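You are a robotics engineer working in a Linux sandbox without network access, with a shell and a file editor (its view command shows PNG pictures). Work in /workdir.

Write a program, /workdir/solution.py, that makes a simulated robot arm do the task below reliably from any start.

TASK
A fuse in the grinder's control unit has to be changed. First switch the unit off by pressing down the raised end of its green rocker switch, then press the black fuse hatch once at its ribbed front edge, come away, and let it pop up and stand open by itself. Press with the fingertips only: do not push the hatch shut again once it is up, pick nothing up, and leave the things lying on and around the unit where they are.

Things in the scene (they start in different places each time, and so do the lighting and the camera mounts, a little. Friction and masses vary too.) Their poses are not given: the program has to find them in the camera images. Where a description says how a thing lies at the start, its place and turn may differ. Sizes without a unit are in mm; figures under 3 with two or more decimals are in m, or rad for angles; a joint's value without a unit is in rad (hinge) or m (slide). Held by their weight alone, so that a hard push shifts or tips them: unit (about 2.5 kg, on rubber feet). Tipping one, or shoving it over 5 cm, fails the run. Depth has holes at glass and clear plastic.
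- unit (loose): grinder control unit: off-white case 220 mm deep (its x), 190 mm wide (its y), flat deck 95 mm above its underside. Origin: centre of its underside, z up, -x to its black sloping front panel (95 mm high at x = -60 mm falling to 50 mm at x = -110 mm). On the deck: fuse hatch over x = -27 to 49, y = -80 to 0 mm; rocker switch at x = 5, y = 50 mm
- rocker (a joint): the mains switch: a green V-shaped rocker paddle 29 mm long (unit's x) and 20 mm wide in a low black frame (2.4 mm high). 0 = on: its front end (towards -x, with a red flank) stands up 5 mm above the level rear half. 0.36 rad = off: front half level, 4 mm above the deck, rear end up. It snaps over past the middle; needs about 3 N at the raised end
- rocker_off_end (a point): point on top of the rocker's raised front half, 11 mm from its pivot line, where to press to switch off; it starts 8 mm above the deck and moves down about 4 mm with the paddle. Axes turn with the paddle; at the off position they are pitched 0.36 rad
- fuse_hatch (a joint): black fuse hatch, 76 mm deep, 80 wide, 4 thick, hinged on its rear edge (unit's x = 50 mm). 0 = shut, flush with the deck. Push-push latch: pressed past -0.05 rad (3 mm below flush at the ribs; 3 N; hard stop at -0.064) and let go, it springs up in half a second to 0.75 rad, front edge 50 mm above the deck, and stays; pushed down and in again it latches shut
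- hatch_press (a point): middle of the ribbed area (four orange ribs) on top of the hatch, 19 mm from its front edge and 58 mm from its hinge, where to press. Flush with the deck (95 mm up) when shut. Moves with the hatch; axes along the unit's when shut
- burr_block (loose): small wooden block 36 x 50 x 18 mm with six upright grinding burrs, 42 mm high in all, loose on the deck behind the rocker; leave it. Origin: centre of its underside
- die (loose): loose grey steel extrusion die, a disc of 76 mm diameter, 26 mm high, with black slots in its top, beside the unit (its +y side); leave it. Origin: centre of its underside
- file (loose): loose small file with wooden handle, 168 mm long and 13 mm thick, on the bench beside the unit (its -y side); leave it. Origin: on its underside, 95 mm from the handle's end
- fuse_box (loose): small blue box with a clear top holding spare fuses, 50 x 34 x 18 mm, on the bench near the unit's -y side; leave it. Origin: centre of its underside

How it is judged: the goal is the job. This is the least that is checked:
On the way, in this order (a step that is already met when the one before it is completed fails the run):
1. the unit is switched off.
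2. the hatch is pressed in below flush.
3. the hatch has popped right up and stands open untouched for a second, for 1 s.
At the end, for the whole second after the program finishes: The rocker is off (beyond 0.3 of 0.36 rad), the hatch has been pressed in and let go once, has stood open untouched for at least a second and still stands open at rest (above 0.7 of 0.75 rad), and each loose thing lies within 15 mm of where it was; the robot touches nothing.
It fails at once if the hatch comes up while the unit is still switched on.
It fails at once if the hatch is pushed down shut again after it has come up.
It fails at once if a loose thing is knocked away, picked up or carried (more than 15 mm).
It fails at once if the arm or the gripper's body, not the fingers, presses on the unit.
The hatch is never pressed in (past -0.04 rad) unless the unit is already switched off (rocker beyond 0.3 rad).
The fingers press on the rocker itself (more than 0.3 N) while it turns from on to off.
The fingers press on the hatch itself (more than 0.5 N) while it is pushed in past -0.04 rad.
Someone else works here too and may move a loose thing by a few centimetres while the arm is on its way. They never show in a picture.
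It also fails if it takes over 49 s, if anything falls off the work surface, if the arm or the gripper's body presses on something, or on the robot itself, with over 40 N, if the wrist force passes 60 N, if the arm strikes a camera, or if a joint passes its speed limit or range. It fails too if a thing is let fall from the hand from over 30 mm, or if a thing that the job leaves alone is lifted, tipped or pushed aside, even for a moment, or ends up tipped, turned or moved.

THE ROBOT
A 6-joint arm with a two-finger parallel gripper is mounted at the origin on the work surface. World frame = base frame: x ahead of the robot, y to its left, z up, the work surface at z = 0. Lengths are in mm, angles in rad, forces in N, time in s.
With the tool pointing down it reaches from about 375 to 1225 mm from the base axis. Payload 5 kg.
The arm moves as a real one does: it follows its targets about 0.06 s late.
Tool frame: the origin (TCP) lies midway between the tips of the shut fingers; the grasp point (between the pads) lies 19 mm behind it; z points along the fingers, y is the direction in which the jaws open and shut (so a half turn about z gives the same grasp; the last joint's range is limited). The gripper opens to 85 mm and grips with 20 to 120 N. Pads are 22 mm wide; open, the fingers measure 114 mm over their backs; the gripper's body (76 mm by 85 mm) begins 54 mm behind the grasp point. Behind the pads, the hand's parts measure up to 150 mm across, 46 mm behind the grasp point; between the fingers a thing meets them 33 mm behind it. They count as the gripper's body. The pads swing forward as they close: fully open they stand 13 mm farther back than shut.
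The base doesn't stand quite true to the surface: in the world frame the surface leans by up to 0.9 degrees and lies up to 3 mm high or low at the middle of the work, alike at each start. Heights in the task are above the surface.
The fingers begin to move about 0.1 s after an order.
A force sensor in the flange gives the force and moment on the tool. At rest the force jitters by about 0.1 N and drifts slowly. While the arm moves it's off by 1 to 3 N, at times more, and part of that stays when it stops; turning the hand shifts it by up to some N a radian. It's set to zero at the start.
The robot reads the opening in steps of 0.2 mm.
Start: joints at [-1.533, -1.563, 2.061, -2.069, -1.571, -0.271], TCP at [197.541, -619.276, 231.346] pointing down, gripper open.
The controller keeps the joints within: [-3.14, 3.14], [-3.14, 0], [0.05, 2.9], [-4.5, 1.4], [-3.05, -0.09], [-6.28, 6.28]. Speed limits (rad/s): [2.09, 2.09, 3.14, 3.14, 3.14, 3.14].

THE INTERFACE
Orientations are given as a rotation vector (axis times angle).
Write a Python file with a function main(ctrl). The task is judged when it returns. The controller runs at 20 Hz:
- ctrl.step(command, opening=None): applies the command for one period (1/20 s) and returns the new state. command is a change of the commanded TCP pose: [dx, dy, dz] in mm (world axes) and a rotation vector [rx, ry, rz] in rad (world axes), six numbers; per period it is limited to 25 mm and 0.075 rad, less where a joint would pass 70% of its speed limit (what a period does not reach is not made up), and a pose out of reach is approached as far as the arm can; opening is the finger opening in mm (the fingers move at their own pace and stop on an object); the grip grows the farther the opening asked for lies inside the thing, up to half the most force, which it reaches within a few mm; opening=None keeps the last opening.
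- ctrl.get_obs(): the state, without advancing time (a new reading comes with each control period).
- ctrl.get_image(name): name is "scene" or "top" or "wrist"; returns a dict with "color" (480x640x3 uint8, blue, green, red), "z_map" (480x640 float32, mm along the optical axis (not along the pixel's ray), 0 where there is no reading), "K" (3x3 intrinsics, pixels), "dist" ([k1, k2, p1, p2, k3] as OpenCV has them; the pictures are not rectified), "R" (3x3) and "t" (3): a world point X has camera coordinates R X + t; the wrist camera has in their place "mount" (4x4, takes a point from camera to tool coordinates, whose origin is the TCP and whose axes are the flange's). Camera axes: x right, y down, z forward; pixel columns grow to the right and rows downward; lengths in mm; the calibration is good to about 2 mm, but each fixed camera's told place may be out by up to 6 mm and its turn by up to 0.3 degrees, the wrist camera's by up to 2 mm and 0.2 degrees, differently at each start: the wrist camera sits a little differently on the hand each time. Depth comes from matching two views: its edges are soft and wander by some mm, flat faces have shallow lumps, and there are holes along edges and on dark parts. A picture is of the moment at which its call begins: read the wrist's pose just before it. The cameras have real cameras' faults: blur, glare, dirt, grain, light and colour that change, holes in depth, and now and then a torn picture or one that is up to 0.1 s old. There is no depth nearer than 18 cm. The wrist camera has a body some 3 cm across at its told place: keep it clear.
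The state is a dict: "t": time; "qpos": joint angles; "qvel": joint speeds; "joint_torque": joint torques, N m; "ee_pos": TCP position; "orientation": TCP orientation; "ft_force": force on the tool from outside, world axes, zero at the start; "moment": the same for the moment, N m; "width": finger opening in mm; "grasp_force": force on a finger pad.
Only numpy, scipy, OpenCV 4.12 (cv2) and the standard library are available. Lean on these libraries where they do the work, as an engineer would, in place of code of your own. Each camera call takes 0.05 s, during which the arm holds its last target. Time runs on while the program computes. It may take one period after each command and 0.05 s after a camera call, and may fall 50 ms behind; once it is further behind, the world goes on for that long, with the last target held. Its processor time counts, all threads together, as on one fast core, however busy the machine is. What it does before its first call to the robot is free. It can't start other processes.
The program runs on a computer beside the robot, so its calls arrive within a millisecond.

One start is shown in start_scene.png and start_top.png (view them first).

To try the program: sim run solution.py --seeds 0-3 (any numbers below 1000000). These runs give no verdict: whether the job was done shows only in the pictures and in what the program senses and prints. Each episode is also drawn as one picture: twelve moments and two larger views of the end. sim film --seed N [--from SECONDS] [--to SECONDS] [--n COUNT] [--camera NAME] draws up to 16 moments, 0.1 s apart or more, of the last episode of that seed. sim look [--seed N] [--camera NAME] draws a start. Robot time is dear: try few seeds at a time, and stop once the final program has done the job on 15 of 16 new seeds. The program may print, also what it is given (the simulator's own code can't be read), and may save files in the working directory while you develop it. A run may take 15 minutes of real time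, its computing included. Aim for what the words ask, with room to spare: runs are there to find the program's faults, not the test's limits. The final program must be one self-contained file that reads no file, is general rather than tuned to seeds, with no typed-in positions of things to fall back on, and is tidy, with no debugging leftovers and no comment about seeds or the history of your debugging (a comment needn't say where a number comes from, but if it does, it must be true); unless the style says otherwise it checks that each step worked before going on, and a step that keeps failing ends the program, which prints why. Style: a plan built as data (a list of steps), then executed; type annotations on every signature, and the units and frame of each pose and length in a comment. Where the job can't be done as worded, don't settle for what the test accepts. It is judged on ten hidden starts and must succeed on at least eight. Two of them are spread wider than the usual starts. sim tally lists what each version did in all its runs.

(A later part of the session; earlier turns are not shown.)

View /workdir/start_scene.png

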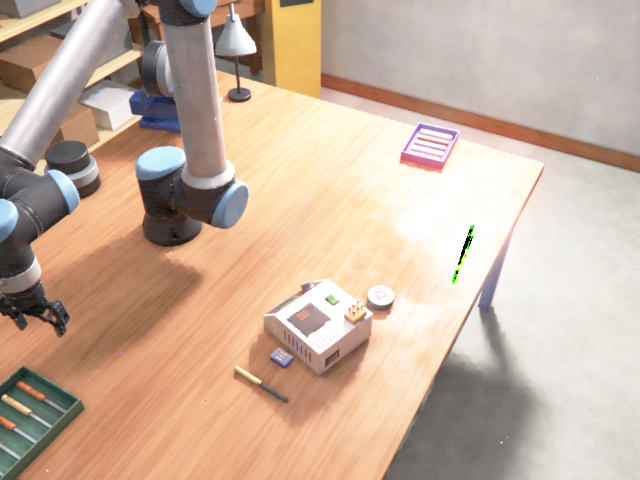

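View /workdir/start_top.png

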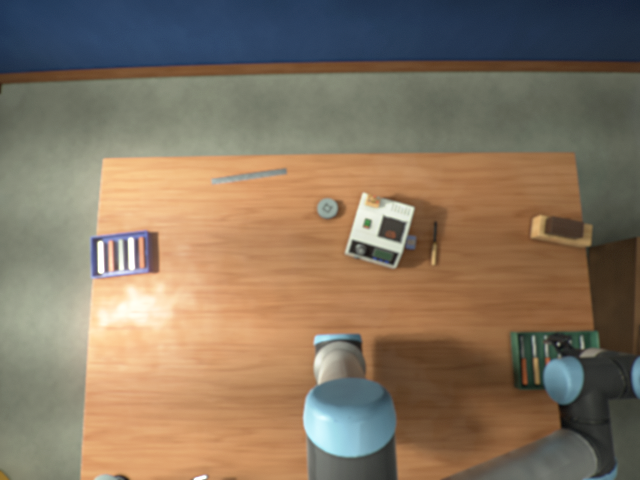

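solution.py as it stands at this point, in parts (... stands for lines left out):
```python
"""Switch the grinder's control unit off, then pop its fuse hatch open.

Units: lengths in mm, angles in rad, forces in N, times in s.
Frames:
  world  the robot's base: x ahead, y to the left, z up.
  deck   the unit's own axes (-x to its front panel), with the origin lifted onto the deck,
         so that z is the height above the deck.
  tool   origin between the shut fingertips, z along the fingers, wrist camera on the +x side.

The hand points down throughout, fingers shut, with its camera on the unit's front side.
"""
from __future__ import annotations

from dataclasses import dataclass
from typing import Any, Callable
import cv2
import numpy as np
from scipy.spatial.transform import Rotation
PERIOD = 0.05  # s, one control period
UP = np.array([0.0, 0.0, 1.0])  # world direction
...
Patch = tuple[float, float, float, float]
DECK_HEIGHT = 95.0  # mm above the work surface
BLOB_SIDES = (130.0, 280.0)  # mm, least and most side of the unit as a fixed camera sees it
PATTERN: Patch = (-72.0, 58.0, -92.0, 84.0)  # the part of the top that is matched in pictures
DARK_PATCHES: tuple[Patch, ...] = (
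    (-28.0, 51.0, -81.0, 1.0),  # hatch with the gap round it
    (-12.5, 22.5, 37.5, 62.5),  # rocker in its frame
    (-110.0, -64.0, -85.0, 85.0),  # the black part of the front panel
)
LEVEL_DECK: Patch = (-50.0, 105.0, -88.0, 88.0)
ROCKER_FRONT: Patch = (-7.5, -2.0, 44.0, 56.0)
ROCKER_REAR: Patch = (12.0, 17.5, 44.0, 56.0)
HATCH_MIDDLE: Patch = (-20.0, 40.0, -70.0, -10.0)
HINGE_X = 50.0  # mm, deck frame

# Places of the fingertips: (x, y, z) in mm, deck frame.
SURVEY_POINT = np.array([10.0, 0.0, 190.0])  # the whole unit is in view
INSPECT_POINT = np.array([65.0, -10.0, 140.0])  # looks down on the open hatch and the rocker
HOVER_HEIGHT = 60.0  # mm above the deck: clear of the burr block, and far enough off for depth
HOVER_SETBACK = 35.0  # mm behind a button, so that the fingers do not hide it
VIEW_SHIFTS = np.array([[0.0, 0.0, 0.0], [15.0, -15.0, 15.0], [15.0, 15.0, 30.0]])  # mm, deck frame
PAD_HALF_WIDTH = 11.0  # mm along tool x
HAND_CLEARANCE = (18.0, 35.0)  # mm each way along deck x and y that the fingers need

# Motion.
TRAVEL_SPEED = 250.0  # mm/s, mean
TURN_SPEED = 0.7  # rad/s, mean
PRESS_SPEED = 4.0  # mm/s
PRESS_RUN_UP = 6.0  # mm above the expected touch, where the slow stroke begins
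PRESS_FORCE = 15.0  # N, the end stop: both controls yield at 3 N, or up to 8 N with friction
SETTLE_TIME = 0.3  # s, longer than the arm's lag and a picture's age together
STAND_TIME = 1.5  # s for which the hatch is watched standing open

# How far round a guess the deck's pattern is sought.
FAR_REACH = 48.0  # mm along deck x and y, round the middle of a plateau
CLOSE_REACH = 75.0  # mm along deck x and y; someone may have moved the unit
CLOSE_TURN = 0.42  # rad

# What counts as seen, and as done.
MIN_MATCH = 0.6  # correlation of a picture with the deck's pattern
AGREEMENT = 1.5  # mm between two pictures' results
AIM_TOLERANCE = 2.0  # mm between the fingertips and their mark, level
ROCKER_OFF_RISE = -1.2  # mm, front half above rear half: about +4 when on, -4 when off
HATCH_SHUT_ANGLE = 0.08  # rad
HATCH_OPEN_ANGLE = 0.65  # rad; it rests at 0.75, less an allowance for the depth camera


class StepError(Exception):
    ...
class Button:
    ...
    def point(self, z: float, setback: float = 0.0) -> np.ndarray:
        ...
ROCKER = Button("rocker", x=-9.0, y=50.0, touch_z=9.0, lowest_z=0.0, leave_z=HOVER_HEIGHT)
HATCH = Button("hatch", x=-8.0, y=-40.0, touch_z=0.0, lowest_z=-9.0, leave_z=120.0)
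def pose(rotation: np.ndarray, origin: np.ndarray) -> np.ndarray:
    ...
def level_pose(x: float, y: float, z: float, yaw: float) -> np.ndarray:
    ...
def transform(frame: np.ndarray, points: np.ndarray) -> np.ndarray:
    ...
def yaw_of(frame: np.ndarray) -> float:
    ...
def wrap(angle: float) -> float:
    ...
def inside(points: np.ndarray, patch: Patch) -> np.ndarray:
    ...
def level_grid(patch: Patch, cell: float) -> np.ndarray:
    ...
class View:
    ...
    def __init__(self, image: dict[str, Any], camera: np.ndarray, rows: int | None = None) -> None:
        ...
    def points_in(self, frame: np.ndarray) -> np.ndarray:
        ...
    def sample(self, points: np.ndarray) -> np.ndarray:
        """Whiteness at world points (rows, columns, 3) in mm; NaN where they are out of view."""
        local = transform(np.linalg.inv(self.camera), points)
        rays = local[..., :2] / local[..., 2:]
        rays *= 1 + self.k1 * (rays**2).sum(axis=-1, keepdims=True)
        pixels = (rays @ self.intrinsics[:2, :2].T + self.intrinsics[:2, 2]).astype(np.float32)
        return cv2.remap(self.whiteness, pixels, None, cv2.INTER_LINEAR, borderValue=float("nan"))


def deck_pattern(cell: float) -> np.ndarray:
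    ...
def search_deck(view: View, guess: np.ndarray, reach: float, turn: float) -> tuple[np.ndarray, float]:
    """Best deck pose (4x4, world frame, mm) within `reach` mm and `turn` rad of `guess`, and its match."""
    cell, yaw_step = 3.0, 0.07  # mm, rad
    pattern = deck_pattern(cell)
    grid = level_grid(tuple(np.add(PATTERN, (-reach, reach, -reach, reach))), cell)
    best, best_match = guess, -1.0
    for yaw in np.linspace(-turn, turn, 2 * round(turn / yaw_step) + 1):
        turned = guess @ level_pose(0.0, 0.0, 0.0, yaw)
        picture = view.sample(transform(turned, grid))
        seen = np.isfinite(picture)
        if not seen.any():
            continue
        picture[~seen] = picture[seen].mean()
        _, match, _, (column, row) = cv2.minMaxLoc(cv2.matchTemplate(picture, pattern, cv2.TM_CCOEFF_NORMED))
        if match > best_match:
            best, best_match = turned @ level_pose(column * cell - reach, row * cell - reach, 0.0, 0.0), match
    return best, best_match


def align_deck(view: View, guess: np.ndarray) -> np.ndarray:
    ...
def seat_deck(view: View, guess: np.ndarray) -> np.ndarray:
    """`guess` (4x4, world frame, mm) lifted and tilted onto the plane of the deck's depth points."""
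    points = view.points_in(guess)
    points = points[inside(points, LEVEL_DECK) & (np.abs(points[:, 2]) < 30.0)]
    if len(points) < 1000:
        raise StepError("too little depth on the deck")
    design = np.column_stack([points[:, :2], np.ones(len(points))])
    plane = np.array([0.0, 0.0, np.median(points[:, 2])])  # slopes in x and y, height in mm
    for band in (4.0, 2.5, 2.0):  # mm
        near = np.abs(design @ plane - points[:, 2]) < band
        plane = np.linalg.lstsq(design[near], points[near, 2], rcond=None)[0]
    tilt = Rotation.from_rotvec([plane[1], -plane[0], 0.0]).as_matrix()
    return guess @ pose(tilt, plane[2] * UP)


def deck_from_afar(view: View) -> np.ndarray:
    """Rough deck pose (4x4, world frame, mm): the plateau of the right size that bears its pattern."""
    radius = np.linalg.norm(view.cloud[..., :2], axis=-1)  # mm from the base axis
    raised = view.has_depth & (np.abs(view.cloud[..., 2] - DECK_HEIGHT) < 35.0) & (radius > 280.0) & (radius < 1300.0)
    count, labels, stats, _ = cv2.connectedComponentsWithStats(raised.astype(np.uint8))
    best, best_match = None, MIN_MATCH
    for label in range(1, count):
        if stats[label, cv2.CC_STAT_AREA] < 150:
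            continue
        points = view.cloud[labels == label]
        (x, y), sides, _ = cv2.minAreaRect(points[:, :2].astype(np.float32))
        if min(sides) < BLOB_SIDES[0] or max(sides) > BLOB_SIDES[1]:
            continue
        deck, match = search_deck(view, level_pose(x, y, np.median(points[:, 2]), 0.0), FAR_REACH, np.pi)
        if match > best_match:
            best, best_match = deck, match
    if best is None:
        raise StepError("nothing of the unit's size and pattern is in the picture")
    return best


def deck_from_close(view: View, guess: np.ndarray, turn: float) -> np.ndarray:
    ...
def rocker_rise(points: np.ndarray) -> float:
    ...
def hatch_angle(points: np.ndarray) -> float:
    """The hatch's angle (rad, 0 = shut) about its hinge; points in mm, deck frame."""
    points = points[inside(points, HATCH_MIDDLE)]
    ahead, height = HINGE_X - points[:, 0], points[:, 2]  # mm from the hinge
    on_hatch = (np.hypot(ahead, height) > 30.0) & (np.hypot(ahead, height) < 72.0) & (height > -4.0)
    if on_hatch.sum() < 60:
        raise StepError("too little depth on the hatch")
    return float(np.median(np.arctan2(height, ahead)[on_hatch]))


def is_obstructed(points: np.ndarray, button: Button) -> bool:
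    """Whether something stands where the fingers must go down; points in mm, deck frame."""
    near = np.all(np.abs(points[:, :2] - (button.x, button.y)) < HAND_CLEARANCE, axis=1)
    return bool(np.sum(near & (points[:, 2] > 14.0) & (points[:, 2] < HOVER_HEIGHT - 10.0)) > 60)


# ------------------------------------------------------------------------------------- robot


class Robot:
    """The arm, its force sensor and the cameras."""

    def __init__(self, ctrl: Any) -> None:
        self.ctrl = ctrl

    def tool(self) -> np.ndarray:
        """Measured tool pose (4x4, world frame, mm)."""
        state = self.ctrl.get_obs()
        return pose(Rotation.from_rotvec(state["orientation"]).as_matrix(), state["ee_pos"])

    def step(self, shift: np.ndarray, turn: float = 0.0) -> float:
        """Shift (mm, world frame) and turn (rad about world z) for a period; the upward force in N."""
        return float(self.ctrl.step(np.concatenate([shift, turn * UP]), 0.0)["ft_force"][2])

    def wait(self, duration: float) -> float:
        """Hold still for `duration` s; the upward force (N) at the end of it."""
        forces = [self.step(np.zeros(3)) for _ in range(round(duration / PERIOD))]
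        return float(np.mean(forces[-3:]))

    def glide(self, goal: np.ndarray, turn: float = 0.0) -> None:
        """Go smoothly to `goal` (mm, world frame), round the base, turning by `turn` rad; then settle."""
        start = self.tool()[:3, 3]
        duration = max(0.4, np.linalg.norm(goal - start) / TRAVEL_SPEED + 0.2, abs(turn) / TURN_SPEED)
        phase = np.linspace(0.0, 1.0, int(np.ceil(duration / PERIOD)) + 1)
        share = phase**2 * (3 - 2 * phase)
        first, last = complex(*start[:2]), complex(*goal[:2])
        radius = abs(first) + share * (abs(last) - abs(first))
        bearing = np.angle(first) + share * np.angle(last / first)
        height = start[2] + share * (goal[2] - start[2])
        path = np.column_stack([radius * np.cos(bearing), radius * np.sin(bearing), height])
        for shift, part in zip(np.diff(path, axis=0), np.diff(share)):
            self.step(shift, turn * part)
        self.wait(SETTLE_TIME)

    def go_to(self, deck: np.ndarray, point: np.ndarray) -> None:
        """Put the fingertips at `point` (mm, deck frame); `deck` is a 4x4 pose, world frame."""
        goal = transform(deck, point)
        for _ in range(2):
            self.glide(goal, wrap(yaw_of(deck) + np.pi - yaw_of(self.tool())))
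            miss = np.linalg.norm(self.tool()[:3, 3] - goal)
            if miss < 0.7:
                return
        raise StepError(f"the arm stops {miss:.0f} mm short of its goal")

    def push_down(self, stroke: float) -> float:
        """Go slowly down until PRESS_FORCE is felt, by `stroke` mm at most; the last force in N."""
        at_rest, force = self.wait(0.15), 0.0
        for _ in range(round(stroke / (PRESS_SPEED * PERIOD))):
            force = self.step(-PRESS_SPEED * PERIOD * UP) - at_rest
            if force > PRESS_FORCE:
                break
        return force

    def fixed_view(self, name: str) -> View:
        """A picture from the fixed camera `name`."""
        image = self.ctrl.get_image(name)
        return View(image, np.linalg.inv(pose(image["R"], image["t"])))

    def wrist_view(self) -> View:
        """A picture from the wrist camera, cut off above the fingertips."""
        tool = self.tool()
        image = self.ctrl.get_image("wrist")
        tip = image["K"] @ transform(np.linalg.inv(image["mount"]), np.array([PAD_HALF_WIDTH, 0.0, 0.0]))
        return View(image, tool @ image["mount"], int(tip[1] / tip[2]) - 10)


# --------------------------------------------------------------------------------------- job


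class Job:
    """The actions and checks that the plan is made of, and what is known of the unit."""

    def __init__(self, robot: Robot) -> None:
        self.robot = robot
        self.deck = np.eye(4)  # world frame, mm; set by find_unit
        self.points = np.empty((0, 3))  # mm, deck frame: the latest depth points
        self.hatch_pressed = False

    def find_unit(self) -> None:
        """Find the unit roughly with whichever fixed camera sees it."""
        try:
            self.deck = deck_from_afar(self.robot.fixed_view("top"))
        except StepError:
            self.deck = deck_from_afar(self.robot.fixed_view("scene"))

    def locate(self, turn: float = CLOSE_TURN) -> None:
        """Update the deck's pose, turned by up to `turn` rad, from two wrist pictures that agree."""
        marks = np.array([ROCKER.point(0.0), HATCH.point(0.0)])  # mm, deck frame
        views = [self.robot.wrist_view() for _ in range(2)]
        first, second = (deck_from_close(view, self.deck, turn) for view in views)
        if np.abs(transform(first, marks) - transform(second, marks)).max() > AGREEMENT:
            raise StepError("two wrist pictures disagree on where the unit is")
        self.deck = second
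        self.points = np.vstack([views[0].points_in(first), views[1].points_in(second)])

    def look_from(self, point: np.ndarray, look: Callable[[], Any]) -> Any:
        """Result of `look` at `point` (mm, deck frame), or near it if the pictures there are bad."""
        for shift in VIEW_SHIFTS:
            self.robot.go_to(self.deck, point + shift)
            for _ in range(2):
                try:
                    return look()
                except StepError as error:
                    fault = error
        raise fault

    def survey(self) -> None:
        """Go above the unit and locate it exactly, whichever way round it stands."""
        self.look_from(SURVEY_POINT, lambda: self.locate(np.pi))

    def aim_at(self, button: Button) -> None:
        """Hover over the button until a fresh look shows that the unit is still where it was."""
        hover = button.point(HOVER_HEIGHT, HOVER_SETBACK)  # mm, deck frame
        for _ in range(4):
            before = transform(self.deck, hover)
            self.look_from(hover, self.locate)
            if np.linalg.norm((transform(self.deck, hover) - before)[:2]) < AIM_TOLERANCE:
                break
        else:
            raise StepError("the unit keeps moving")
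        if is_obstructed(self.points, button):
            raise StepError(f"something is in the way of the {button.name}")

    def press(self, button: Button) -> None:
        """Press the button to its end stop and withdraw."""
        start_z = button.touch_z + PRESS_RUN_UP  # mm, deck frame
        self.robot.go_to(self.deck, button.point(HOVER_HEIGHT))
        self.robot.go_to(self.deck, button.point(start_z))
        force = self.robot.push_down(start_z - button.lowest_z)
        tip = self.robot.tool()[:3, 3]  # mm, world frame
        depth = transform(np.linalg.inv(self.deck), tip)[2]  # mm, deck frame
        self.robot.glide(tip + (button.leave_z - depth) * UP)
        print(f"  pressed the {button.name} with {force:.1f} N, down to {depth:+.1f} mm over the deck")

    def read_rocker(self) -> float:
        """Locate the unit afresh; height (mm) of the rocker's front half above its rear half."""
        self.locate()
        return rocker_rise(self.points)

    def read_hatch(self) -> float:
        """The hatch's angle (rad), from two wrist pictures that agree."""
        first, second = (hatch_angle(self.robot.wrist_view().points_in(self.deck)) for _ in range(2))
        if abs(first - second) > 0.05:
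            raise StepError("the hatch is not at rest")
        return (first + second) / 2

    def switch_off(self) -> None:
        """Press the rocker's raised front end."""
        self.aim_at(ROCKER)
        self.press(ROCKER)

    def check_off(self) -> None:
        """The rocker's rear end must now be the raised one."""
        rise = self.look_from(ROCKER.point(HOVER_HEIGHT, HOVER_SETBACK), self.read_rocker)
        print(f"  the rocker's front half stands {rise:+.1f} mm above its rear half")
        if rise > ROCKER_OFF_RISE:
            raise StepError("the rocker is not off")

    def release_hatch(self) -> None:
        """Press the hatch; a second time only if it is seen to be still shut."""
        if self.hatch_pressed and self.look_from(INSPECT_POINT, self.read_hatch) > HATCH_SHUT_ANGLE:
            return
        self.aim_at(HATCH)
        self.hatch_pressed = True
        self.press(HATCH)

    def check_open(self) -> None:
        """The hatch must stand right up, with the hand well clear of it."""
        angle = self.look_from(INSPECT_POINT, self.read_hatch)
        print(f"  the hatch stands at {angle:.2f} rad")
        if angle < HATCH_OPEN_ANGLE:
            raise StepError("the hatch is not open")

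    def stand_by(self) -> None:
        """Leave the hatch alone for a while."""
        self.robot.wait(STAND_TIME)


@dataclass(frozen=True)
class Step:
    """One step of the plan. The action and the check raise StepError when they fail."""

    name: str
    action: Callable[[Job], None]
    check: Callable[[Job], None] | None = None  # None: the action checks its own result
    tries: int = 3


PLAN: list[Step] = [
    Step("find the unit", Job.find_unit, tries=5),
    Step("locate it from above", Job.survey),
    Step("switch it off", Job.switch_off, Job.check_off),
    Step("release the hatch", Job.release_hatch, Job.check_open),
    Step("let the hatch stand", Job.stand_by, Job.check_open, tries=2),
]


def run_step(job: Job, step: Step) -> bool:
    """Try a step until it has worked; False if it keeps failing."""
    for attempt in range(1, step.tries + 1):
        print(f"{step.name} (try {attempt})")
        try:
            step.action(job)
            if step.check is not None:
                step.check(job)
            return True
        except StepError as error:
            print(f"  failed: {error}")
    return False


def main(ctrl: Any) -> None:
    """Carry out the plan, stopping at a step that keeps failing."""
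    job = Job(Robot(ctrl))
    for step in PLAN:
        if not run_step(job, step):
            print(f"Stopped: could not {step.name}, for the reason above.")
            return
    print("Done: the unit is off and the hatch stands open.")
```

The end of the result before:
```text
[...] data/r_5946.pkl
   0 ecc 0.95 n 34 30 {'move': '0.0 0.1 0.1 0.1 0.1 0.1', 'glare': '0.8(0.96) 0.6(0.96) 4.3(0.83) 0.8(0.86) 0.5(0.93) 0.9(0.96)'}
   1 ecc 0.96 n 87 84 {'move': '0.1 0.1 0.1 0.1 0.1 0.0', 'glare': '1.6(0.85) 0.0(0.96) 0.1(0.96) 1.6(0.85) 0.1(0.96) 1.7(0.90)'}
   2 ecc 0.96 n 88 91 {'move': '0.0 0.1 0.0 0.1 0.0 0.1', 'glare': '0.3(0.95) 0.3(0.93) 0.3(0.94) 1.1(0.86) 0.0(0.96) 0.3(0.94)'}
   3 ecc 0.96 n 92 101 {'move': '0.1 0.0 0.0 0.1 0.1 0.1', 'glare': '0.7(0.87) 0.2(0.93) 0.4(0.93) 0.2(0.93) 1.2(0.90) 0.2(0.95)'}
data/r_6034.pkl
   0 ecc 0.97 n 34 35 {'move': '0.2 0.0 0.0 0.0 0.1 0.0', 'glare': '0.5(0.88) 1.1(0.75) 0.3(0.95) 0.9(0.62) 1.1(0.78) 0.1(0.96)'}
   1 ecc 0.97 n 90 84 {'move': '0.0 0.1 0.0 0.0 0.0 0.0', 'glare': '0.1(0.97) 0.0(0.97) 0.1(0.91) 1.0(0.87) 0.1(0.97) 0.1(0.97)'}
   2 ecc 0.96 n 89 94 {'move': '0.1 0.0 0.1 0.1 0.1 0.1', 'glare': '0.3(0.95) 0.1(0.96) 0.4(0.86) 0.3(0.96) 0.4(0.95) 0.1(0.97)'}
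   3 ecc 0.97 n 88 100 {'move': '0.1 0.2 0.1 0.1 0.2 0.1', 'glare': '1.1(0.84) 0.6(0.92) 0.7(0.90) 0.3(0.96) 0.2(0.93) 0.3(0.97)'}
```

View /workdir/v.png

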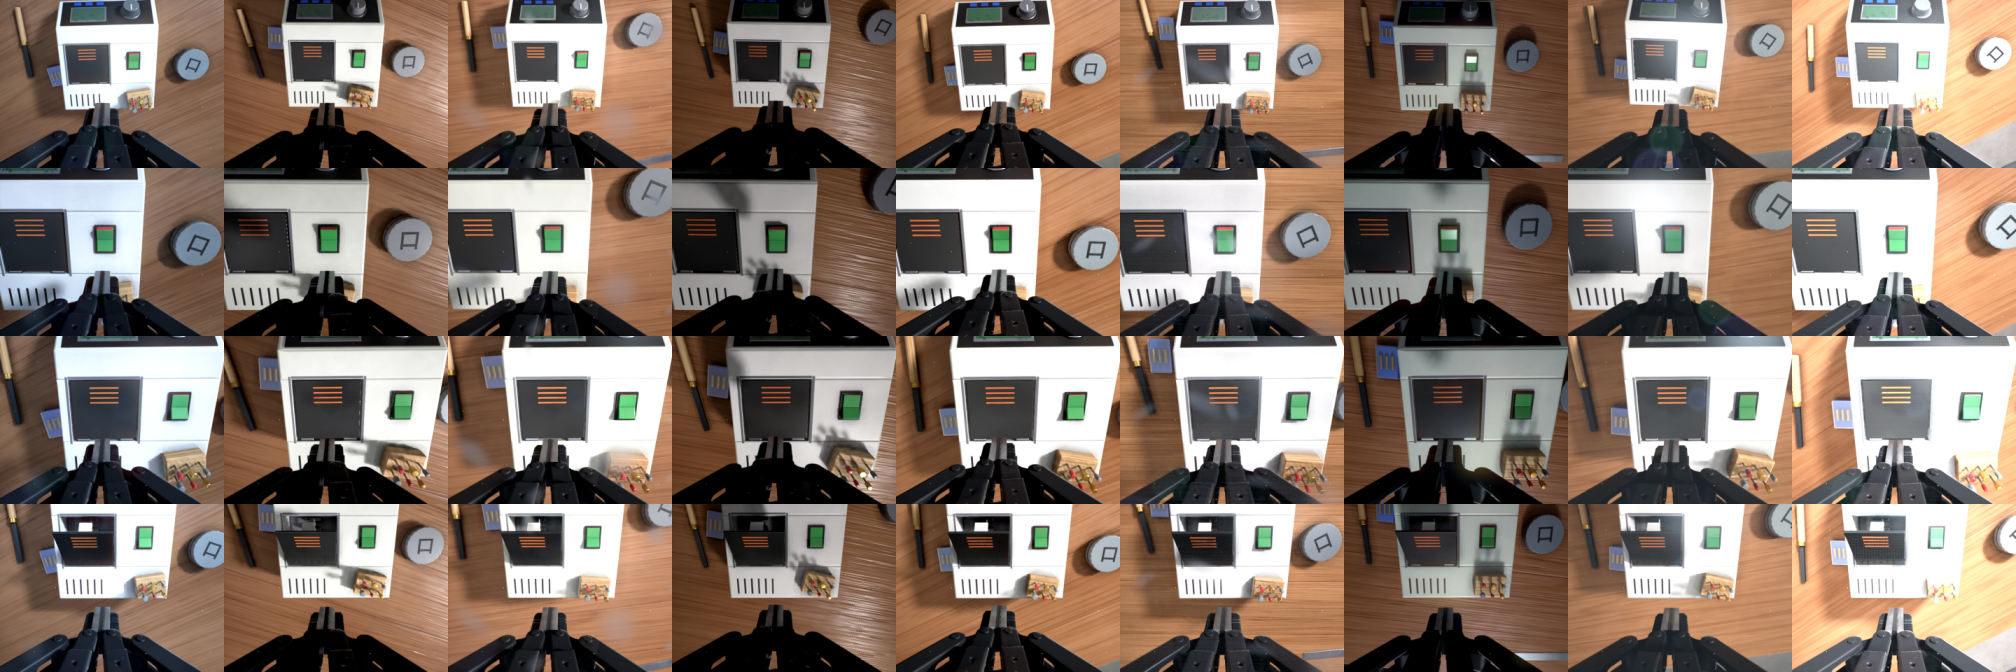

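```bash
cd /workdir; python3 - <<'E'
s=open('solution.py').read()
def r(a,b):
    global s
    assert s.count(a)==1,a
    s=s.replace(a,b)
r('''    def step(self, shift''','''    def opening(self) -> float:
        """Measured gap between the fingers, mm."""
        return float(self.ctrl.get_obs()["width"])

    def step(self, shift''')
r('''"""Shift (mm, world frame) and turn (rad about world z) for a period; the upward force in N."""''',
  '''"""Shift (mm, world frame) and turn (rad about world z) for a period; the upward force in N.

        Every period also orders the fingers shut.
        """''')
r('''    def find_unit(self)''','''    def shut_fingers(self) -> None:
        """Shut the fingers, so that their tips make one pressing face."""
        self.robot.wait(SHUT_TIME)

    def check_shut(self) -> None:
        """The fingers must have met."""
        if self.robot.opening() > SHUT_GAP:
            raise StepError(f"the fingers are still {self.robot.opening():.0f} mm apart")

    def find_unit(self)''')
r("STAND_TIME =","SHUT_TIME = 1.2  # s allowed for the fingers to shut\nSTAND_TIME =")
r("MIN_MATCH =","SHUT_GAP = 2.0  # mm between the fingers\nMIN_MATCH =")
r('''    Step("find the unit"''','''    Step("shut the fingers", Job.shut_fingers, Job.check_shut),
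    Step("find the unit"''')
r('''def run_step(job: Job, step: Step) -> bool:
    """Try a step until it has worked; False if it keeps failing."""''','''def run_step(job: Job, step: Step) -> None:
    """Try a step until it has worked; the last StepError is raised if it keeps failing."""''')
r('''            return True
        except StepError as error:
            print(f"  failed: {error}")
    return False
''','''            return
        except StepError as error:
            if attempt == step.tries:
                raise
            print(f"  failed: {error}")
''')
r('''        if not run_step(job, step):
            print(f"Stopped: could not {step.name}, for the reason above.")
''','''        try:
            run_step(job, step)
        except StepError as error:
            print(f"Stopped: could not {step.name} in {step.tries} tries: {error}.")
''')
r('''    best, best_match = guess, -1.0''','''    best, best_match = guess, -1.0  # pose in the world frame, mm; its correlation''')
r('''        start = self.tool()[:3, 3]
''','''        start = self.tool()[:3, 3]  # mm, world frame, as is the path below
''')
r('''        goal = transform(deck, point)
''','''        goal = transform(deck, point)  # mm, world frame
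''')
r('''            miss = np.linalg.norm(self.tool()[:3, 3] - goal)
            if miss < 0.7:''','''            miss = np.linalg.norm(self.tool()[:3, 3] - goal)  # mm
            if miss < ARRIVAL_TOLERANCE:''')
r("AIM_TOLERANCE =","ARRIVAL_TOLERANCE = 0.7  # mm between the fingertips and the goal of a move\nAIM_TOLERANCE =")
r("before = transform(self.deck, hover)\n","before = transform(self.deck, hover)  # mm, world frame\n")
r('''    points = view.points_in(guess)
    points = points[inside(points, LEVEL_DECK) & (np.abs(points[:, 2]) < 30.0)]''','''    points = view.points_in(guess)  # mm, guessed deck frame
    points = points[inside(points, LEVEL_DECK) & (np.abs(points[:, 2]) < HEIGHT_BAND)]''')
r('''    raised = view.has_depth & (np.abs(view.cloud[..., 2] - DECK_HEIGHT) < 35.0) & (radius > 280.0) & (radius < 1300.0)
''','''    raised = view.has_depth & (np.abs(view.cloud[..., 2] - DECK_HEIGHT) < HEIGHT_BAND)
    raised &= (radius > WORK_RADII[0]) & (radius < WORK_RADII[1])
''')
r("        points = view.cloud[labels == label]\n","        points = view.cloud[labels == label]  # mm, world frame\n")
r("# How far round a guess the deck's pattern is sought.\n","# Where the deck is sought.\nWORK_RADII = (280.0, 1300.0)  # mm from the base axis: the arm's reach, with a margin\nHEIGHT_BAND = 35.0  # mm above and below the deck's expected height\n")
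r('''    on_hatch = (np.hypot(ahead, height) > 30.0) & (np.hypot(ahead, height) < 72.0) & (height > -4.0)
''','''    radius = np.hypot(ahead, height)  # mm from the hinge
    on_hatch = (radius > HATCH_RADII[0]) & (radius < HATCH_RADII[1]) & (height > -HATCH_THICKNESS)
''')
r("HINGE_X = 50.0  # mm, deck frame\n","HINGE_X = 50.0  # mm, deck frame\nHATCH_RADII = (30.0, 72.0)  # mm from the hinge, the part on which its angle is measured\nHATCH_THICKNESS = 4.0  # mm\n")
r('''    return bool(np.sum(near & (points[:, 2] > 14.0) & (points[:, 2] < HOVER_HEIGHT - 10.0)) > 60)''',
'''    raised = (points[:, 2] > OBSTACLE_HEIGHTS[0]) & (points[:, 2] < OBSTACLE_HEIGHTS[1])
    return bool(np.sum(near & raised) > 60)''')
r("that the fingers need\n","that the fingers need\nOBSTACLE_HEIGHTS = (14.0, 50.0)  # mm above the deck: over the rocker, under the hovering fingers\n")
r('''        tool = self.tool()
        image = self.ctrl.get_image("wrist")
        tip = image["K"] @ transform(np.linalg.inv(image["mount"]), np.array([PAD_HALF_WIDTH, 0.0, 0.0]))
''','''        tool = self.tool()  # world frame, mm
        image = self.ctrl.get_image("wrist")
        near_edge = np.array([PAD_HALF_WIDTH, 0.0, 0.0])  # mm, tool frame
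        tip = image["K"] @ transform(np.linalg.inv(image["mount"]), near_edge)  # homogeneous pixels
''')
r("        local = transform(np.linalg.inv(self.camera), points)\n","        local = transform(np.linalg.inv(self.camera), points)  # mm, camera frame\n")
r("  tool   origin","  camera x right, y down, z along the optical axis.\n  tool   origin")
open('solution.py','w').write(s)
E
cat solution.py; sim run solution.py --seeds 100-107 | grep -v "try 1"
```

```text
"""Switch the grinder's control unit off, then pop its fuse hatch open.

Units: lengths in mm, angles in rad, forces in N, times in s.
Frames:
  world  the robot's base: x ahead, y to the left, z up.
  deck   the unit's own axes (-x to its front panel), with the origin lifted onto the deck,
         so that z is the height above the deck.
  camera x right, y down, z along the optical axis.
  tool   origin between the shut fingertips, z along the fingers, wrist camera on the +x side.

The hand points down throughout, fingers shut, with its camera on the unit's front side.
"""
from __future__ import annotations

from dataclasses import dataclass
from typing import Any, Callable

import cv2
import numpy as np
from scipy.spatial.transform import Rotation

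PERIOD = 0.05  # s, one control period
UP = np.array([0.0, 0.0, 1.0])  # world direction

# The unit's shape. Patches are (x min, x max, y min, y max) in mm, deck frame.
Patch = tuple[float, float, float, float]
DECK_HEIGHT = 95.0  # mm above the work surface
BLOB_SIDES = (130.0, 280.0)  # mm, least and most side of the unit as a fixed camera sees it
PATTERN: Patch = (-72.0, 58.0, -92.0, 84.0)  # the part of the top that is matched in pictures
DARK_PATCHES: tuple[Patch, ...] = (
    (-28.0, 51.0, -81.0, 1.0),  # hatch with the gap round it
    (-12.5, 22.5, 37.5, 62.5),  # rocker in its frame
    (-110.0, -64.0, -85.0, 85.0),  # the black part of the front panel
)
LEVEL_DECK: Patch = (-50.0, 105.0, -88.0, 88.0)
ROCKER_FRONT: Patch = (-7.5, -2.0, 44.0, 56.0)
ROCKER_REAR: Patch = (12.0, 17.5, 44.0, 56.0)
HATCH_MIDDLE: Patch = (-20.0, 40.0, -70.0, -10.0)
HINGE_X = 50.0  # mm, deck frame
HATCH_RADII = (30.0, 72.0)  # mm from the hinge, the part on which its angle is measured
HATCH_THICKNESS = 4.0  # mm

# Places of the fingertips: (x, y, z) in mm, deck frame.
SURVEY_POINT = np.array([10.0, 0.0, 190.0])  # the whole unit is in view
INSPECT_POINT = np.array([65.0, -10.0, 140.0])  # looks down on the open hatch and the rocker
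HOVER_HEIGHT = 60.0  # mm above the deck: clear of the burr block, and far enough off for depth
HOVER_SETBACK = 35.0  # mm behind a button, so that the fingers do not hide it
VIEW_SHIFTS = np.array([[0.0, 0.0, 0.0], [15.0, -15.0, 15.0], [15.0, 15.0, 30.0]])  # mm, deck frame
PAD_HALF_WIDTH = 11.0  # mm along tool x
HAND_CLEARANCE = (18.0, 35.0)  # mm each way along deck x and y that the fingers need
OBSTACLE_HEIGHTS = (14.0, 50.0)  # mm above the deck: over the rocker, under the hovering fingers

# Motion.
TRAVEL_SPEED = 250.0  # mm/s, mean
TURN_SPEED = 0.7  # rad/s, mean
PRESS_SPEED = 4.0  # mm/s
PRESS_RUN_UP = 6.0  # mm above the expected touch, where the slow stroke begins
PRESS_FORCE = 15.0  # N, the end stop: both controls yield at 3 N, or up to 8 N with friction
SETTLE_TIME = 0.3  # s, longer than the arm's lag and a picture's age together
SHUT_TIME = 1.2  # s allowed for the fingers to shut
STAND_TIME = 1.5  # s for which the hatch is watched standing open

# Where the deck is sought.
WORK_RADII = (280.0, 1300.0)  # mm from the base axis: the arm's reach, with a margin
HEIGHT_BAND = 35.0  # mm above and below the deck's expected height
FAR_REACH = 48.0  # mm along deck x and y, round the middle of a plateau
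CLOSE_REACH = 75.0  # mm along deck x and y; someone may have moved the unit
CLOSE_TURN = 0.42  # rad

# What counts as seen, and as done.
SHUT_GAP = 2.0  # mm between the fingers
MIN_MATCH = 0.6  # correlation of a picture with the deck's pattern
AGREEMENT = 1.5  # mm between two pictures' results
ARRIVAL_TOLERANCE = 0.7  # mm between the fingertips and the goal of a move
AIM_TOLERANCE = 2.0  # mm between the fingertips and their mark, level
ROCKER_OFF_RISE = -1.2  # mm, front half above rear half: about +4 when on, -4 when off
HATCH_SHUT_ANGLE = 0.08  # rad
HATCH_OPEN_ANGLE = 0.65  # rad; it rests at 0.75, less an allowance for the depth camera


class StepError(Exception):
    """A step did not work; the message says why."""


@dataclass(frozen=True)
class Button:
    """Something on the deck to press. All lengths in mm, deck frame."""

    name: str
    x: float  # where the middle of the fingertips goes
    y: float
    touch_z: float  # where they first meet it
    lowest_z: float  # they never go below this, even if they feel nothing
    leave_z: float  # they withdraw straight up to this

    def point(self, z: float, setback: float = 0.0) -> np.ndarray:
        """The point `z` mm above the deck and `setback` mm behind the button (deck frame)."""
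        return np.array([self.x + setback, self.y, z])


# The fingertips are 22 mm long in x: centred on the rocker's raised edge, they stay in front of
# its pivot and so clear of the rear half as it rises.
ROCKER = Button("rocker", x=-9.0, y=50.0, touch_z=9.0, lowest_z=0.0, leave_z=HOVER_HEIGHT)
HATCH = Button("hatch", x=-8.0, y=-40.0, touch_z=0.0, lowest_z=-9.0, leave_z=120.0)


# ---------------------------------------------------------------------------------- geometry


def pose(rotation: np.ndarray, origin: np.ndarray) -> np.ndarray:
    """4x4 pose from a 3x3 rotation and an origin (mm), both in the parent frame."""
    result = np.eye(4)
    result[:3, :3], result[:3, 3] = rotation, origin
    return result


def level_pose(x: float, y: float, z: float, yaw: float) -> np.ndarray:
    """4x4 pose at (x, y, z) mm in the parent frame, turned by yaw (rad) about its z."""
    return pose(Rotation.from_rotvec(yaw * UP).as_matrix(), np.array([x, y, z]))


def transform(frame: np.ndarray, points: np.ndarray) -> np.ndarray:
    """Points (..., 3) in mm, taken from `frame` (4x4 pose) to its parent frame."""
    return points @ frame[:3, :3].T + frame[:3, 3]


def yaw_of(frame: np.ndarray) -> float:
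    """Heading (rad) of a 4x4 pose's x axis in its parent frame."""
    return float(np.arctan2(frame[1, 0], frame[0, 0]))


def wrap(angle: float) -> float:
    """The same angle (rad) between -pi and pi."""
    return (angle + np.pi) % (2 * np.pi) - np.pi


def inside(points: np.ndarray, patch: Patch) -> np.ndarray:
    """Which points (..., 2 or 3) lie over the patch; both in mm, deck frame."""
    x, y = points[..., 0], points[..., 1]
    return (x >= patch[0]) & (x <= patch[1]) & (y >= patch[2]) & (y <= patch[3])


def level_grid(patch: Patch, cell: float) -> np.ndarray:
    """Points (rows, columns, 3) at z = 0 over a patch, `cell` mm apart; x runs along a row."""
    x, y = np.meshgrid(np.arange(patch[0], patch[1], cell), np.arange(patch[2], patch[3], cell))
    return np.dstack([x, y, np.zeros_like(x)])


# -------------------------------------------------------------------------------- perception


class View:
    """One picture, with the pose of the camera that took it."""

    def __init__(self, image: dict[str, Any], camera: np.ndarray, rows: int | None = None) -> None:
        """`camera`: 4x4 pose, world frame, mm. Only the first `rows` rows are used."""
        self.camera = camera
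        self.intrinsics = np.asarray(image["K"], float)
        self.k1 = float(image["dist"][0])
        # The weakest colour channel is bright on the off-white case alone.
        self.whiteness = image["color"][:rows].min(axis=2).astype(np.float32)
        depth = image["z_map"][:rows:2, ::2]  # mm along the optical axis
        v, u = np.mgrid[: depth.shape[0], : depth.shape[1]] * 2.0
        rays = cv2.undistortPoints(np.dstack([u, v]).reshape(-1, 1, 2), self.intrinsics, image["dist"])
        rays = np.dstack([rays.reshape(*depth.shape, 2), np.ones_like(depth)])
        self.has_depth = depth > 0
        self.cloud = transform(camera, rays * depth[..., None])  # mm, world frame

    def points_in(self, frame: np.ndarray) -> np.ndarray:
        """All depth points (n, 3) in mm in `frame` (4x4 pose, world frame)."""
        return transform(np.linalg.inv(frame), self.cloud[self.has_depth])

    def sample(self, points: np.ndarray) -> np.ndarray:
        """Whiteness at world points (rows, columns, 3) in mm; NaN where they are out of view."""
        local = transform(np.linalg.inv(self.camera), points)  # mm, camera frame
        rays = local[..., :2] / local[..., 2:]
        rays *= 1 + self.k1 * (rays**2).sum(axis=-1, keepdims=True)
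        pixels = (rays @ self.intrinsics[:2, :2].T + self.intrinsics[:2, 2]).astype(np.float32)
        return cv2.remap(self.whiteness, pixels, None, cv2.INTER_LINEAR, borderValue=float("nan"))


def deck_pattern(cell: float) -> np.ndarray:
    """The PATTERN patch as a picture of `cell` mm per pixel: 1 on the case, 0 on dark parts."""
    grid = level_grid(PATTERN, cell)
    pattern = np.ones(grid.shape[:2], np.float32)
    for x0, x1, y0, y1 in DARK_PATCHES:
        in_x = np.minimum(grid[..., 0] - x0, x1 - grid[..., 0]) / cell + 0.5
        in_y = np.minimum(grid[..., 1] - y0, y1 - grid[..., 1]) / cell + 0.5
        pattern -= (np.clip(in_x, 0, 1) * np.clip(in_y, 0, 1)).astype(np.float32)
    return pattern


def search_deck(view: View, guess: np.ndarray, reach: float, turn: float) -> tuple[np.ndarray, float]:
    """Best deck pose (4x4, world frame, mm) within `reach` mm and `turn` rad of `guess`, and its match."""
    cell, yaw_step = 3.0, 0.07  # mm, rad
    pattern = deck_pattern(cell)
    grid = level_grid(tuple(np.add(PATTERN, (-reach, reach, -reach, reach))), cell)
    best, best_match = guess, -1.0  # pose in the world frame, mm; its correlation
    for yaw in np.linspace(-turn, turn, 2 * round(turn / yaw_step) + 1):
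        turned = guess @ level_pose(0.0, 0.0, 0.0, yaw)
        picture = view.sample(transform(turned, grid))
        seen = np.isfinite(picture)
        if not seen.any():
            continue
        picture[~seen] = picture[seen].mean()
        _, match, _, (column, row) = cv2.minMaxLoc(cv2.matchTemplate(picture, pattern, cv2.TM_CCOEFF_NORMED))
        if match > best_match:
            best, best_match = turned @ level_pose(column * cell - reach, row * cell - reach, 0.0, 0.0), match
    return best, best_match


def align_deck(view: View, guess: np.ndarray) -> np.ndarray:
    """Deck pose (4x4, world frame, mm) refined in its own plane from a guess a few mm out."""
    cell = 1.0  # mm
    grid = level_grid(PATTERN, cell)
    picture = view.sample(transform(guess, grid))
    seen = cv2.erode(np.isfinite(picture).astype(np.uint8), np.ones((7, 7), np.uint8))
    stop = (cv2.TERM_CRITERIA_COUNT | cv2.TERM_CRITERIA_EPS, 40, 1e-5)
    try:
        match, warp = cv2.findTransformECC(
            deck_pattern(cell), np.nan_to_num(picture), np.eye(2, 3, dtype=np.float32),
            cv2.MOTION_EUCLIDEAN, stop, seen, 5)
    except cv2.error as error:
        raise StepError("the deck's pattern is not in the wrist picture") from error
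    if match < MIN_MATCH:
        raise StepError(f"the wrist picture matches the deck poorly ({match:.2f})")
    corner = grid[0, 0, :2]  # mm, deck frame
    x, y = corner + cell * warp[:, 2] - warp[:, :2] @ corner
    return guess @ level_pose(x, y, 0.0, yaw_of(warp))


def seat_deck(view: View, guess: np.ndarray) -> np.ndarray:
    """`guess` (4x4, world frame, mm) lifted and tilted onto the plane of the deck's depth points."""
    points = view.points_in(guess)  # mm, guessed deck frame
    points = points[inside(points, LEVEL_DECK) & (np.abs(points[:, 2]) < HEIGHT_BAND)]
    if len(points) < 1000:
        raise StepError("too little depth on the deck")
    design = np.column_stack([points[:, :2], np.ones(len(points))])
    plane = np.array([0.0, 0.0, np.median(points[:, 2])])  # slopes in x and y, height in mm
    for band in (4.0, 2.5, 2.0):  # mm
        near = np.abs(design @ plane - points[:, 2]) < band
        plane = np.linalg.lstsq(design[near], points[near, 2], rcond=None)[0]
    tilt = Rotation.from_rotvec([plane[1], -plane[0], 0.0]).as_matrix()
    return guess @ pose(tilt, plane[2] * UP)


def deck_from_afar(view: View) -> np.ndarray:
    """Rough deck pose (4x4, world frame, mm): the plateau of the right size that bears its pattern."""
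    radius = np.linalg.norm(view.cloud[..., :2], axis=-1)  # mm from the base axis
    raised = view.has_depth & (np.abs(view.cloud[..., 2] - DECK_HEIGHT) < HEIGHT_BAND)
    raised &= (radius > WORK_RADII[0]) & (radius < WORK_RADII[1])
    count, labels, stats, _ = cv2.connectedComponentsWithStats(raised.astype(np.uint8))
    best, best_match = None, MIN_MATCH
    for label in range(1, count):
        if stats[label, cv2.CC_STAT_AREA] < 150:
            continue
        points = view.cloud[labels == label]  # mm, world frame
        (x, y), sides, _ = cv2.minAreaRect(points[:, :2].astype(np.float32))
        if min(sides) < BLOB_SIDES[0] or max(sides) > BLOB_SIDES[1]:
            continue
        deck, match = search_deck(view, level_pose(x, y, np.median(points[:, 2]), 0.0), FAR_REACH, np.pi)
        if match > best_match:
            best, best_match = deck, match
    if best is None:
        raise StepError("nothing of the unit's size and pattern is in the picture")
    return best


def deck_from_close(view: View, guess: np.ndarray, turn: float) -> np.ndarray:
    """Exact deck pose (4x4, world frame, mm), up to CLOSE_REACH and `turn` rad away from `guess`."""
    rough, _ = search_deck(view, seat_deck(view, guess), CLOSE_REACH, turn)
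    return align_deck(view, seat_deck(view, rough))


def rocker_rise(points: np.ndarray) -> float:
    """Height (mm) of the rocker's front half above its rear half; points in mm, deck frame."""
    front, rear = (points[inside(points, half), 2] for half in (ROCKER_FRONT, ROCKER_REAR))
    if min(len(front), len(rear)) < 12:
        raise StepError("too little depth on the rocker")
    return float(np.median(front) - np.median(rear))


def hatch_angle(points: np.ndarray) -> float:
    """The hatch's angle (rad, 0 = shut) about its hinge; points in mm, deck frame."""
    points = points[inside(points, HATCH_MIDDLE)]
    ahead, height = HINGE_X - points[:, 0], points[:, 2]  # mm from the hinge
    radius = np.hypot(ahead, height)  # mm from the hinge
    on_hatch = (radius > HATCH_RADII[0]) & (radius < HATCH_RADII[1]) & (height > -HATCH_THICKNESS)
    if on_hatch.sum() < 60:
        raise StepError("too little depth on the hatch")
    return float(np.median(np.arctan2(height, ahead)[on_hatch]))


def is_obstructed(points: np.ndarray, button: Button) -> bool:
    """Whether something stands where the fingers must go down; points in mm, deck frame."""
    near = np.all(np.abs(points[:, :2] - (button.x, button.y)) < HAND_CLEARANCE, axis=1)
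    raised = (points[:, 2] > OBSTACLE_HEIGHTS[0]) & (points[:, 2] < OBSTACLE_HEIGHTS[1])
    return bool(np.sum(near & raised) > 60)


# ------------------------------------------------------------------------------------- robot


class Robot:
    """The arm, its force sensor and the cameras."""

    def __init__(self, ctrl: Any) -> None:
        self.ctrl = ctrl

    def tool(self) -> np.ndarray:
        """Measured tool pose (4x4, world frame, mm)."""
        state = self.ctrl.get_obs()
        return pose(Rotation.from_rotvec(state["orientation"]).as_matrix(), state["ee_pos"])
< truncated lines 314-315 >
...-> float:
        """Measured gap between the fingers, mm."""
        return float(self.ctrl.get_obs()["width"])

    def step(self, shift: np.ndarray, turn: float = 0.0) -> float:
        """Shift (mm, world frame) and turn (rad about world z) for a period; the upward force in N.

        Every period also orders the fingers shut.
        """
        return float(self.ctrl.step(np.concatenate([shift, turn * UP]), 0.0)["ft_force"][2])

    def wait(self, duration: float) -> float:
        """Hold still for `duration` s; the upward force (N) at the end of it."""
        forces = [self.step(np.zeros(3)) for _ in range(round(duration / PERIOD))]
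        return float(np.mean(forces[-3:]))

    def glide(self, goal: np.ndarray, turn: float = 0.0) -> None:
        """Go smoothly to `goal` (mm, world frame), round the base, turning by `turn` rad; then settle."""
        start = self.tool()[:3, 3]  # mm, world frame, as is the path below
        duration = max(0.4, np.linalg.norm(goal - start) / TRAVEL_SPEED + 0.2, abs(turn) / TURN_SPEED)
        phase = np.linspace(0.0, 1.0, int(np.ceil(duration / PERIOD)) + 1)
        share = phase**2 * (3 - 2 * phase)
        first, last = complex(*start[:2]), complex(*goal[:2])
        radius = abs(first) + share * (abs(last) - abs(first))
        bearing = np.angle(first) + share * np.angle(last / first)
        height = start[2] + share * (goal[2] - start[2])
        path = np.column_stack([radius * np.cos(bearing), radius * np.sin(bearing), height])
        for shift, part in zip(np.diff(path, axis=0), np.diff(share)):
            self.step(shift, turn * part)
        self.wait(SETTLE_TIME)

    def go_to(self, deck: np.ndarray, point: np.ndarray) -> None:
        """Put the fingertips at `point` (mm, deck frame); `deck` is a 4x4 pose, world frame."""
        goal = transform(deck, point)  # mm, world frame
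        for _ in range(2):
            self.glide(goal, wrap(yaw_of(deck) + np.pi - yaw_of(self.tool())))
            miss = np.linalg.norm(self.tool()[:3, 3] - goal)  # mm
            if miss < ARRIVAL_TOLERANCE:
                return
        raise StepError(f"the arm stops {miss:.0f} mm short of its goal")

    def push_down(self, stroke: float) -> float:
        """Go slowly down until PRESS_FORCE is felt, by `stroke` mm at most; the last force in N."""
        at_rest, force = self.wait(0.15), 0.0
        for _ in range(round(stroke / (PRESS_SPEED * PERIOD))):
            force = self.step(-PRESS_SPEED * PERIOD * UP) - at_rest
            if force > PRESS_FORCE:
                break
        return force

    def fixed_view(self, name: str) -> View:
        """A picture from the fixed camera `name`."""
        image = self.ctrl.get_image(name)
        return View(image, np.linalg.inv(pose(image["R"], image["t"])))

    def wrist_view(self) -> View:
        """A picture from the wrist camera, cut off above the fingertips."""
        tool = self.tool()  # world frame, mm
        image = self.ctrl.get_image("wrist")
        near_edge = np.array([PAD_HALF_WIDTH, 0.0, 0.0])  # mm, tool frame
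        tip = image["K"] @ transform(np.linalg.inv(image["mount"]), near_edge)  # homogeneous pixels
        return View(image, tool @ image["mount"], int(tip[1] / tip[2]) - 10)


# --------------------------------------------------------------------------------------- job


class Job:
    """The actions and checks that the plan is made of, and what is known of the unit."""

    def __init__(self, robot: Robot) -> None:
        self.robot = robot
        self.deck = np.eye(4)  # world frame, mm; set by find_unit
        self.points = np.empty((0, 3))  # mm, deck frame: the latest depth points
        self.hatch_pressed = False

    def shut_fingers(self) -> None:
        """Shut the fingers, so that their tips make one pressing face."""
        self.robot.wait(SHUT_TIME)

    def check_shut(self) -> None:
        """The fingers must have met."""
        if self.robot.opening() > SHUT_GAP:
            raise StepError(f"the fingers are still {self.robot.opening():.0f} mm apart")

    def find_unit(self) -> None:
        """Find the unit roughly with whichever fixed camera sees it."""
        try:
            self.deck = deck_from_afar(self.robot.fixed_view("top"))
        except StepError:
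            self.deck = deck_from_afar(self.robot.fixed_view("scene"))

    def locate(self, turn: float = CLOSE_TURN) -> None:
        """Update the deck's pose, turned by up to `turn` rad, from two wrist pictures that agree."""
        marks = np.array([ROCKER.point(0.0), HATCH.point(0.0)])  # mm, deck frame
        views = [self.robot.wrist_view() for _ in range(2)]
        first, second = (deck_from_close(view, self.deck, turn) for view in views)
        if np.abs(transform(first, marks) - transform(second, marks)).max() > AGREEMENT:
            raise StepError("two wrist pictures disagree on where the unit is")
        self.deck = second
        self.points = np.vstack([views[0].points_in(first), views[1].points_in(second)])

    def look_from(self, point: np.ndarray, look: Callable[[], Any]) -> Any:
        """Result of `look` at `point` (mm, deck frame), or near it if the pictures there are bad."""
        for shift in VIEW_SHIFTS:
            self.robot.go_to(self.deck, point + shift)
            for _ in range(2):
                try:
                    return look()
                except StepError as error:
                    fault = error
        raise fault

    def survey(self) -> None:
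        """Go above the unit and locate it exactly, whichever way round it stands."""
        self.look_from(SURVEY_POINT, lambda: self.locate(np.pi))

    def aim_at(self, button: Button) -> None:
        """Hover over the button until a fresh look shows that the unit is still where it was."""
        hover = button.point(HOVER_HEIGHT, HOVER_SETBACK)  # mm, deck frame
        for _ in range(4):
            before = transform(self.deck, hover)  # mm, world frame
            self.look_from(hover, self.locate)
            if np.linalg.norm((transform(self.deck, hover) - before)[:2]) < AIM_TOLERANCE:
                break
        else:
            raise StepError("the unit keeps moving")
        if is_obstructed(self.points, button):
            raise StepError(f"something is in the way of the {button.name}")

    def press(self, button: Button) -> None:
        """Press the button to its end stop and withdraw."""
        start_z = button.touch_z + PRESS_RUN_UP  # mm, deck frame
        self.robot.go_to(self.deck, button.point(HOVER_HEIGHT))
        self.robot.go_to(self.deck, button.point(start_z))
        force = self.robot.push_down(start_z - button.lowest_z)
        tip = self.robot.tool()[:3, 3]  # mm, world frame
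        depth = transform(np.linalg.inv(self.deck), tip)[2]  # mm, deck frame
        self.robot.glide(tip + (button.leave_z - depth) * UP)
        print(f"  pressed the {button.name} with {force:.1f} N, down to {depth:+.1f} mm over the deck")

    def read_rocker(self) -> float:
        """Locate the unit afresh; height (mm) of the rocker's front half above its rear half."""
        self.locate()
        return rocker_rise(self.points)

    def read_hatch(self) -> float:
        """The hatch's angle (rad), from two wrist pictures that agree."""
        first, second = (hatch_angle(self.robot.wrist_view().points_in(self.deck)) for _ in range(2))
        if abs(first - second) > 0.05:
            raise StepError("the hatch is not at rest")
        return (first + second) / 2

    def switch_off(self) -> None:
        """Press the rocker's raised front end."""
        self.aim_at(ROCKER)
        self.press(ROCKER)

    def check_off(self) -> None:
        """The rocker's rear end must now be the raised one."""
        rise = self.look_from(ROCKER.point(HOVER_HEIGHT, HOVER_SETBACK), self.read_rocker)
        print(f"  the rocker's front half stands {rise:+.1f} mm above its rear half")
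        if rise > ROCKER_OFF_RISE:
            raise StepError("the rocker is not off")

    def release_hatch(self) -> None:
        """Press the hatch; a second time only if it is seen to be still shut."""
        if self.hatch_pressed and self.look_from(INSPECT_POINT, self.read_hatch) > HATCH_SHUT_ANGLE:
            return
        self.aim_at(HATCH)
        self.hatch_pressed = True
        self.press(HATCH)

    def check_open(self) -> None:
        """The hatch must stand right up, with the hand well clear of it."""
        angle = self.look_from(INSPECT_POINT, self.read_hatch)
        print(f"  the hatch stands at {angle:.2f} rad")
        if angle < HATCH_OPEN_ANGLE:
            raise StepError("the hatch is not open")

    def stand_by(self) -> None:
        """Leave the hatch alone for a while."""
        self.robot.wait(STAND_TIME)


@dataclass(frozen=True)
class Step:
    """One step of the plan. The action and the check raise StepError when they fail."""

    name: str
    action: Callable[[Job], None]
    check: Callable[[Job], None] | None = None  # None: the action checks its own result
    tries: int = 3


PLAN: list[Step] = [
    Step("shut the fingers", Job.shut_fingers, Job.check_shut),
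    Step("find the unit", Job.find_unit, tries=5),
    Step("locate it from above", Job.survey),
    Step("switch it off", Job.switch_off, Job.check_off),
    Step("release the hatch", Job.release_hatch, Job.check_open),
    Step("let the hatch stand", Job.stand_by, Job.check_open, tries=2),
]


def run_step(job: Job, step: Step) -> None:
    """Try a step until it has worked; the last StepError is raised if it keeps failing."""
    for attempt in range(1, step.tries + 1):
        print(f"{step.name} (try {attempt})")
        try:
            step.action(job)
            if step.check is not None:
                step.check(job)
            return
        except StepError as error:
            if attempt == step.tries:
                raise
            print(f"  failed: {error}")


def main(ctrl: Any) -> None:
    """Carry out the plan, stopping at a step that keeps failing."""
    job = Job(Robot(ctrl))
    for step in PLAN:
        try:
            run_step(job, step)
        except StepError as error:
            print(f"Stopped: could not {step.name} in {step.tries} tries: {error}.")
            return
    print("Done: the unit is off and the hatch stands open.")
seed 100: ran (23.47 s, 0.33 s of it while the program computed)
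  peaks (forces smoothed over 0.04 s; joint_speed as a share of its limit): {'wrist_N': 19.7, 'joint_speed': 0.46}
  printed:
      pressed the rocker with 18.8 N, down to +3.8 mm over the deck
      the rocker's front half stands -3.9 mm above its rear half
      pressed the hatch with 15.4 N, down to -3.9 mm over the deck
      the hatch stands at 0.75 rad
      the hatch stands at 0.76 rad
    Done: the unit is off and the hatch stands open.
seed 101: ran (23.1 s, 0.3 s of it while the program computed)
  peaks (forces smoothed over 0.04 s; joint_speed as a share of its limit): {'wrist_N': 18.47, 'joint_speed': 0.4}
  printed:
      pressed the rocker with 17.3 N, down to +3.9 mm over the deck
      the rocker's front half stands -4.2 mm above its rear half
      pressed the hatch with 15.6 N, down to -3.8 mm over the deck
      the hatch stands at 0.75 rad
      the hatch stands at 0.75 rad
    Done: the unit is off and the hatch stands open.
seed 102: ran (21.79 s, 0.09 s of it while the program computed)
  peaks (forces smoothed over 0.04 s; joint_speed as a share of its limit): {'wrist_N': 18.41, 'joint_speed': 0.44}
  printed:
      pressed the rocker with 17.3 N, down to +6.1 mm over the deck
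      the rocker's front half stands -4.0 mm above its rear half
      pressed the hatch with 15.0 N, down to -1.6 mm over the deck
      the hatch stands at 0.75 rad
      the hatch stands at 0.75 rad
    Done: the unit is off and the hatch stands open.
seed 103: ran (22.27 s, 0.27 s of it while the program computed)
  peaks (forces smoothed over 0.04 s; joint_speed as a share of its limit): {'wrist_N': 19.62, 'joint_speed': 0.5}
  printed:
      pressed the rocker with 18.9 N, down to +3.9 mm over the deck
      the rocker's front half stands -3.9 mm above its rear half
      pressed the hatch with 15.6 N, down to -3.8 mm over the deck
      the hatch stands at 0.75 rad
      the hatch stands at 0.75 rad
    Done: the unit is off and the hatch stands open.
seed 104: ran (23.61 s, 0.21 s of it while the program computed)
  peaks (forces smoothed over 0.04 s; joint_speed as a share of its limit): {'wrist_N': 18.74, 'joint_speed': 0.46}
  printed:
      pressed the rocker with 17.3 N, down to +3.6 mm over the deck
      the rocker's front half stands -3.9 mm above its rear half
      pressed the hatch with 16.8 N, down to -4.2 mm over the deck
      the hatch stands at 0.75 rad
      the hatch stands at 0.75 rad
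    Done: the unit is off and the hatch stands open.
seed 105: ran (23.61 s, 0.26 s of it while the program computed)
  peaks (forces smoothed over 0.04 s; joint_speed as a share of its limit): {'wrist_N': 18.53, 'joint_speed': 0.48}
  printed:
      pressed the rocker with 17.2 N, down to +3.6 mm over the deck
      the rocker's front half stands -3.9 mm above its rear half
      pressed the hatch with 17.1 N, down to -4.2 mm over the deck
      the hatch stands at 0.75 rad
      the hatch stands at 0.75 rad
    Done: the unit is off and the hatch stands open.
seed 106: ran (23.67 s, 0.23 s of it while the program computed)
  peaks (forces smoothed over 0.04 s; joint_speed as a share of its limit): {'wrist_N': 19.54, 'joint_speed': 0.43}
  printed:
      pressed the rocker with 18.3 N, down to +3.4 mm over the deck
      the rocker's front half stands -3.8 mm above its rear half
      pressed the hatch with 16.6 N, down to -4.4 mm over the deck
      the hatch stands at 0.75 rad
      the hatch stands at 0.75 rad
    Done: the unit is off and the hatch stands open.
seed 107: ran (22.27 s, 0.27 s of it while the program computed)
  peaks (forces smoothed over 0.04 s; joint_speed as a share of its limit): {'wrist_N': 18.91, 'joint_speed': 0.37}
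  printed:
      pressed the rocker with 17.9 N, down to +5.5 mm over the deck
      the rocker's front half stands -3.9 mm above its rear half
      pressed the hatch with 16.2 N, down to -2.3 mm over the deck
      the hatch stands at 0.75 rad
      the hatch stands at 0.75 rad
    Done: the unit is off and the hatch stands open.
seed 100 drawn, picture: /workdir/pics/film_23_100.png
seed 101 drawn, picture: /workdir/pics/film_23_101.png
seed 102 drawn, picture: /workdir/pics/film_23_102.png
seed 103 drawn, picture: /workdir/pics/film_23_103.png
seed 104 drawn, picture: /workdir/pics/film_23_104.png
seed 105 drawn, picture: /workdir/pics/film_23_105.png
seed 106 drawn, picture: /workdir/pics/film_23_106.png
seed 107 drawn, picture: /workdir/pics/film_23_107.png
8 run
```

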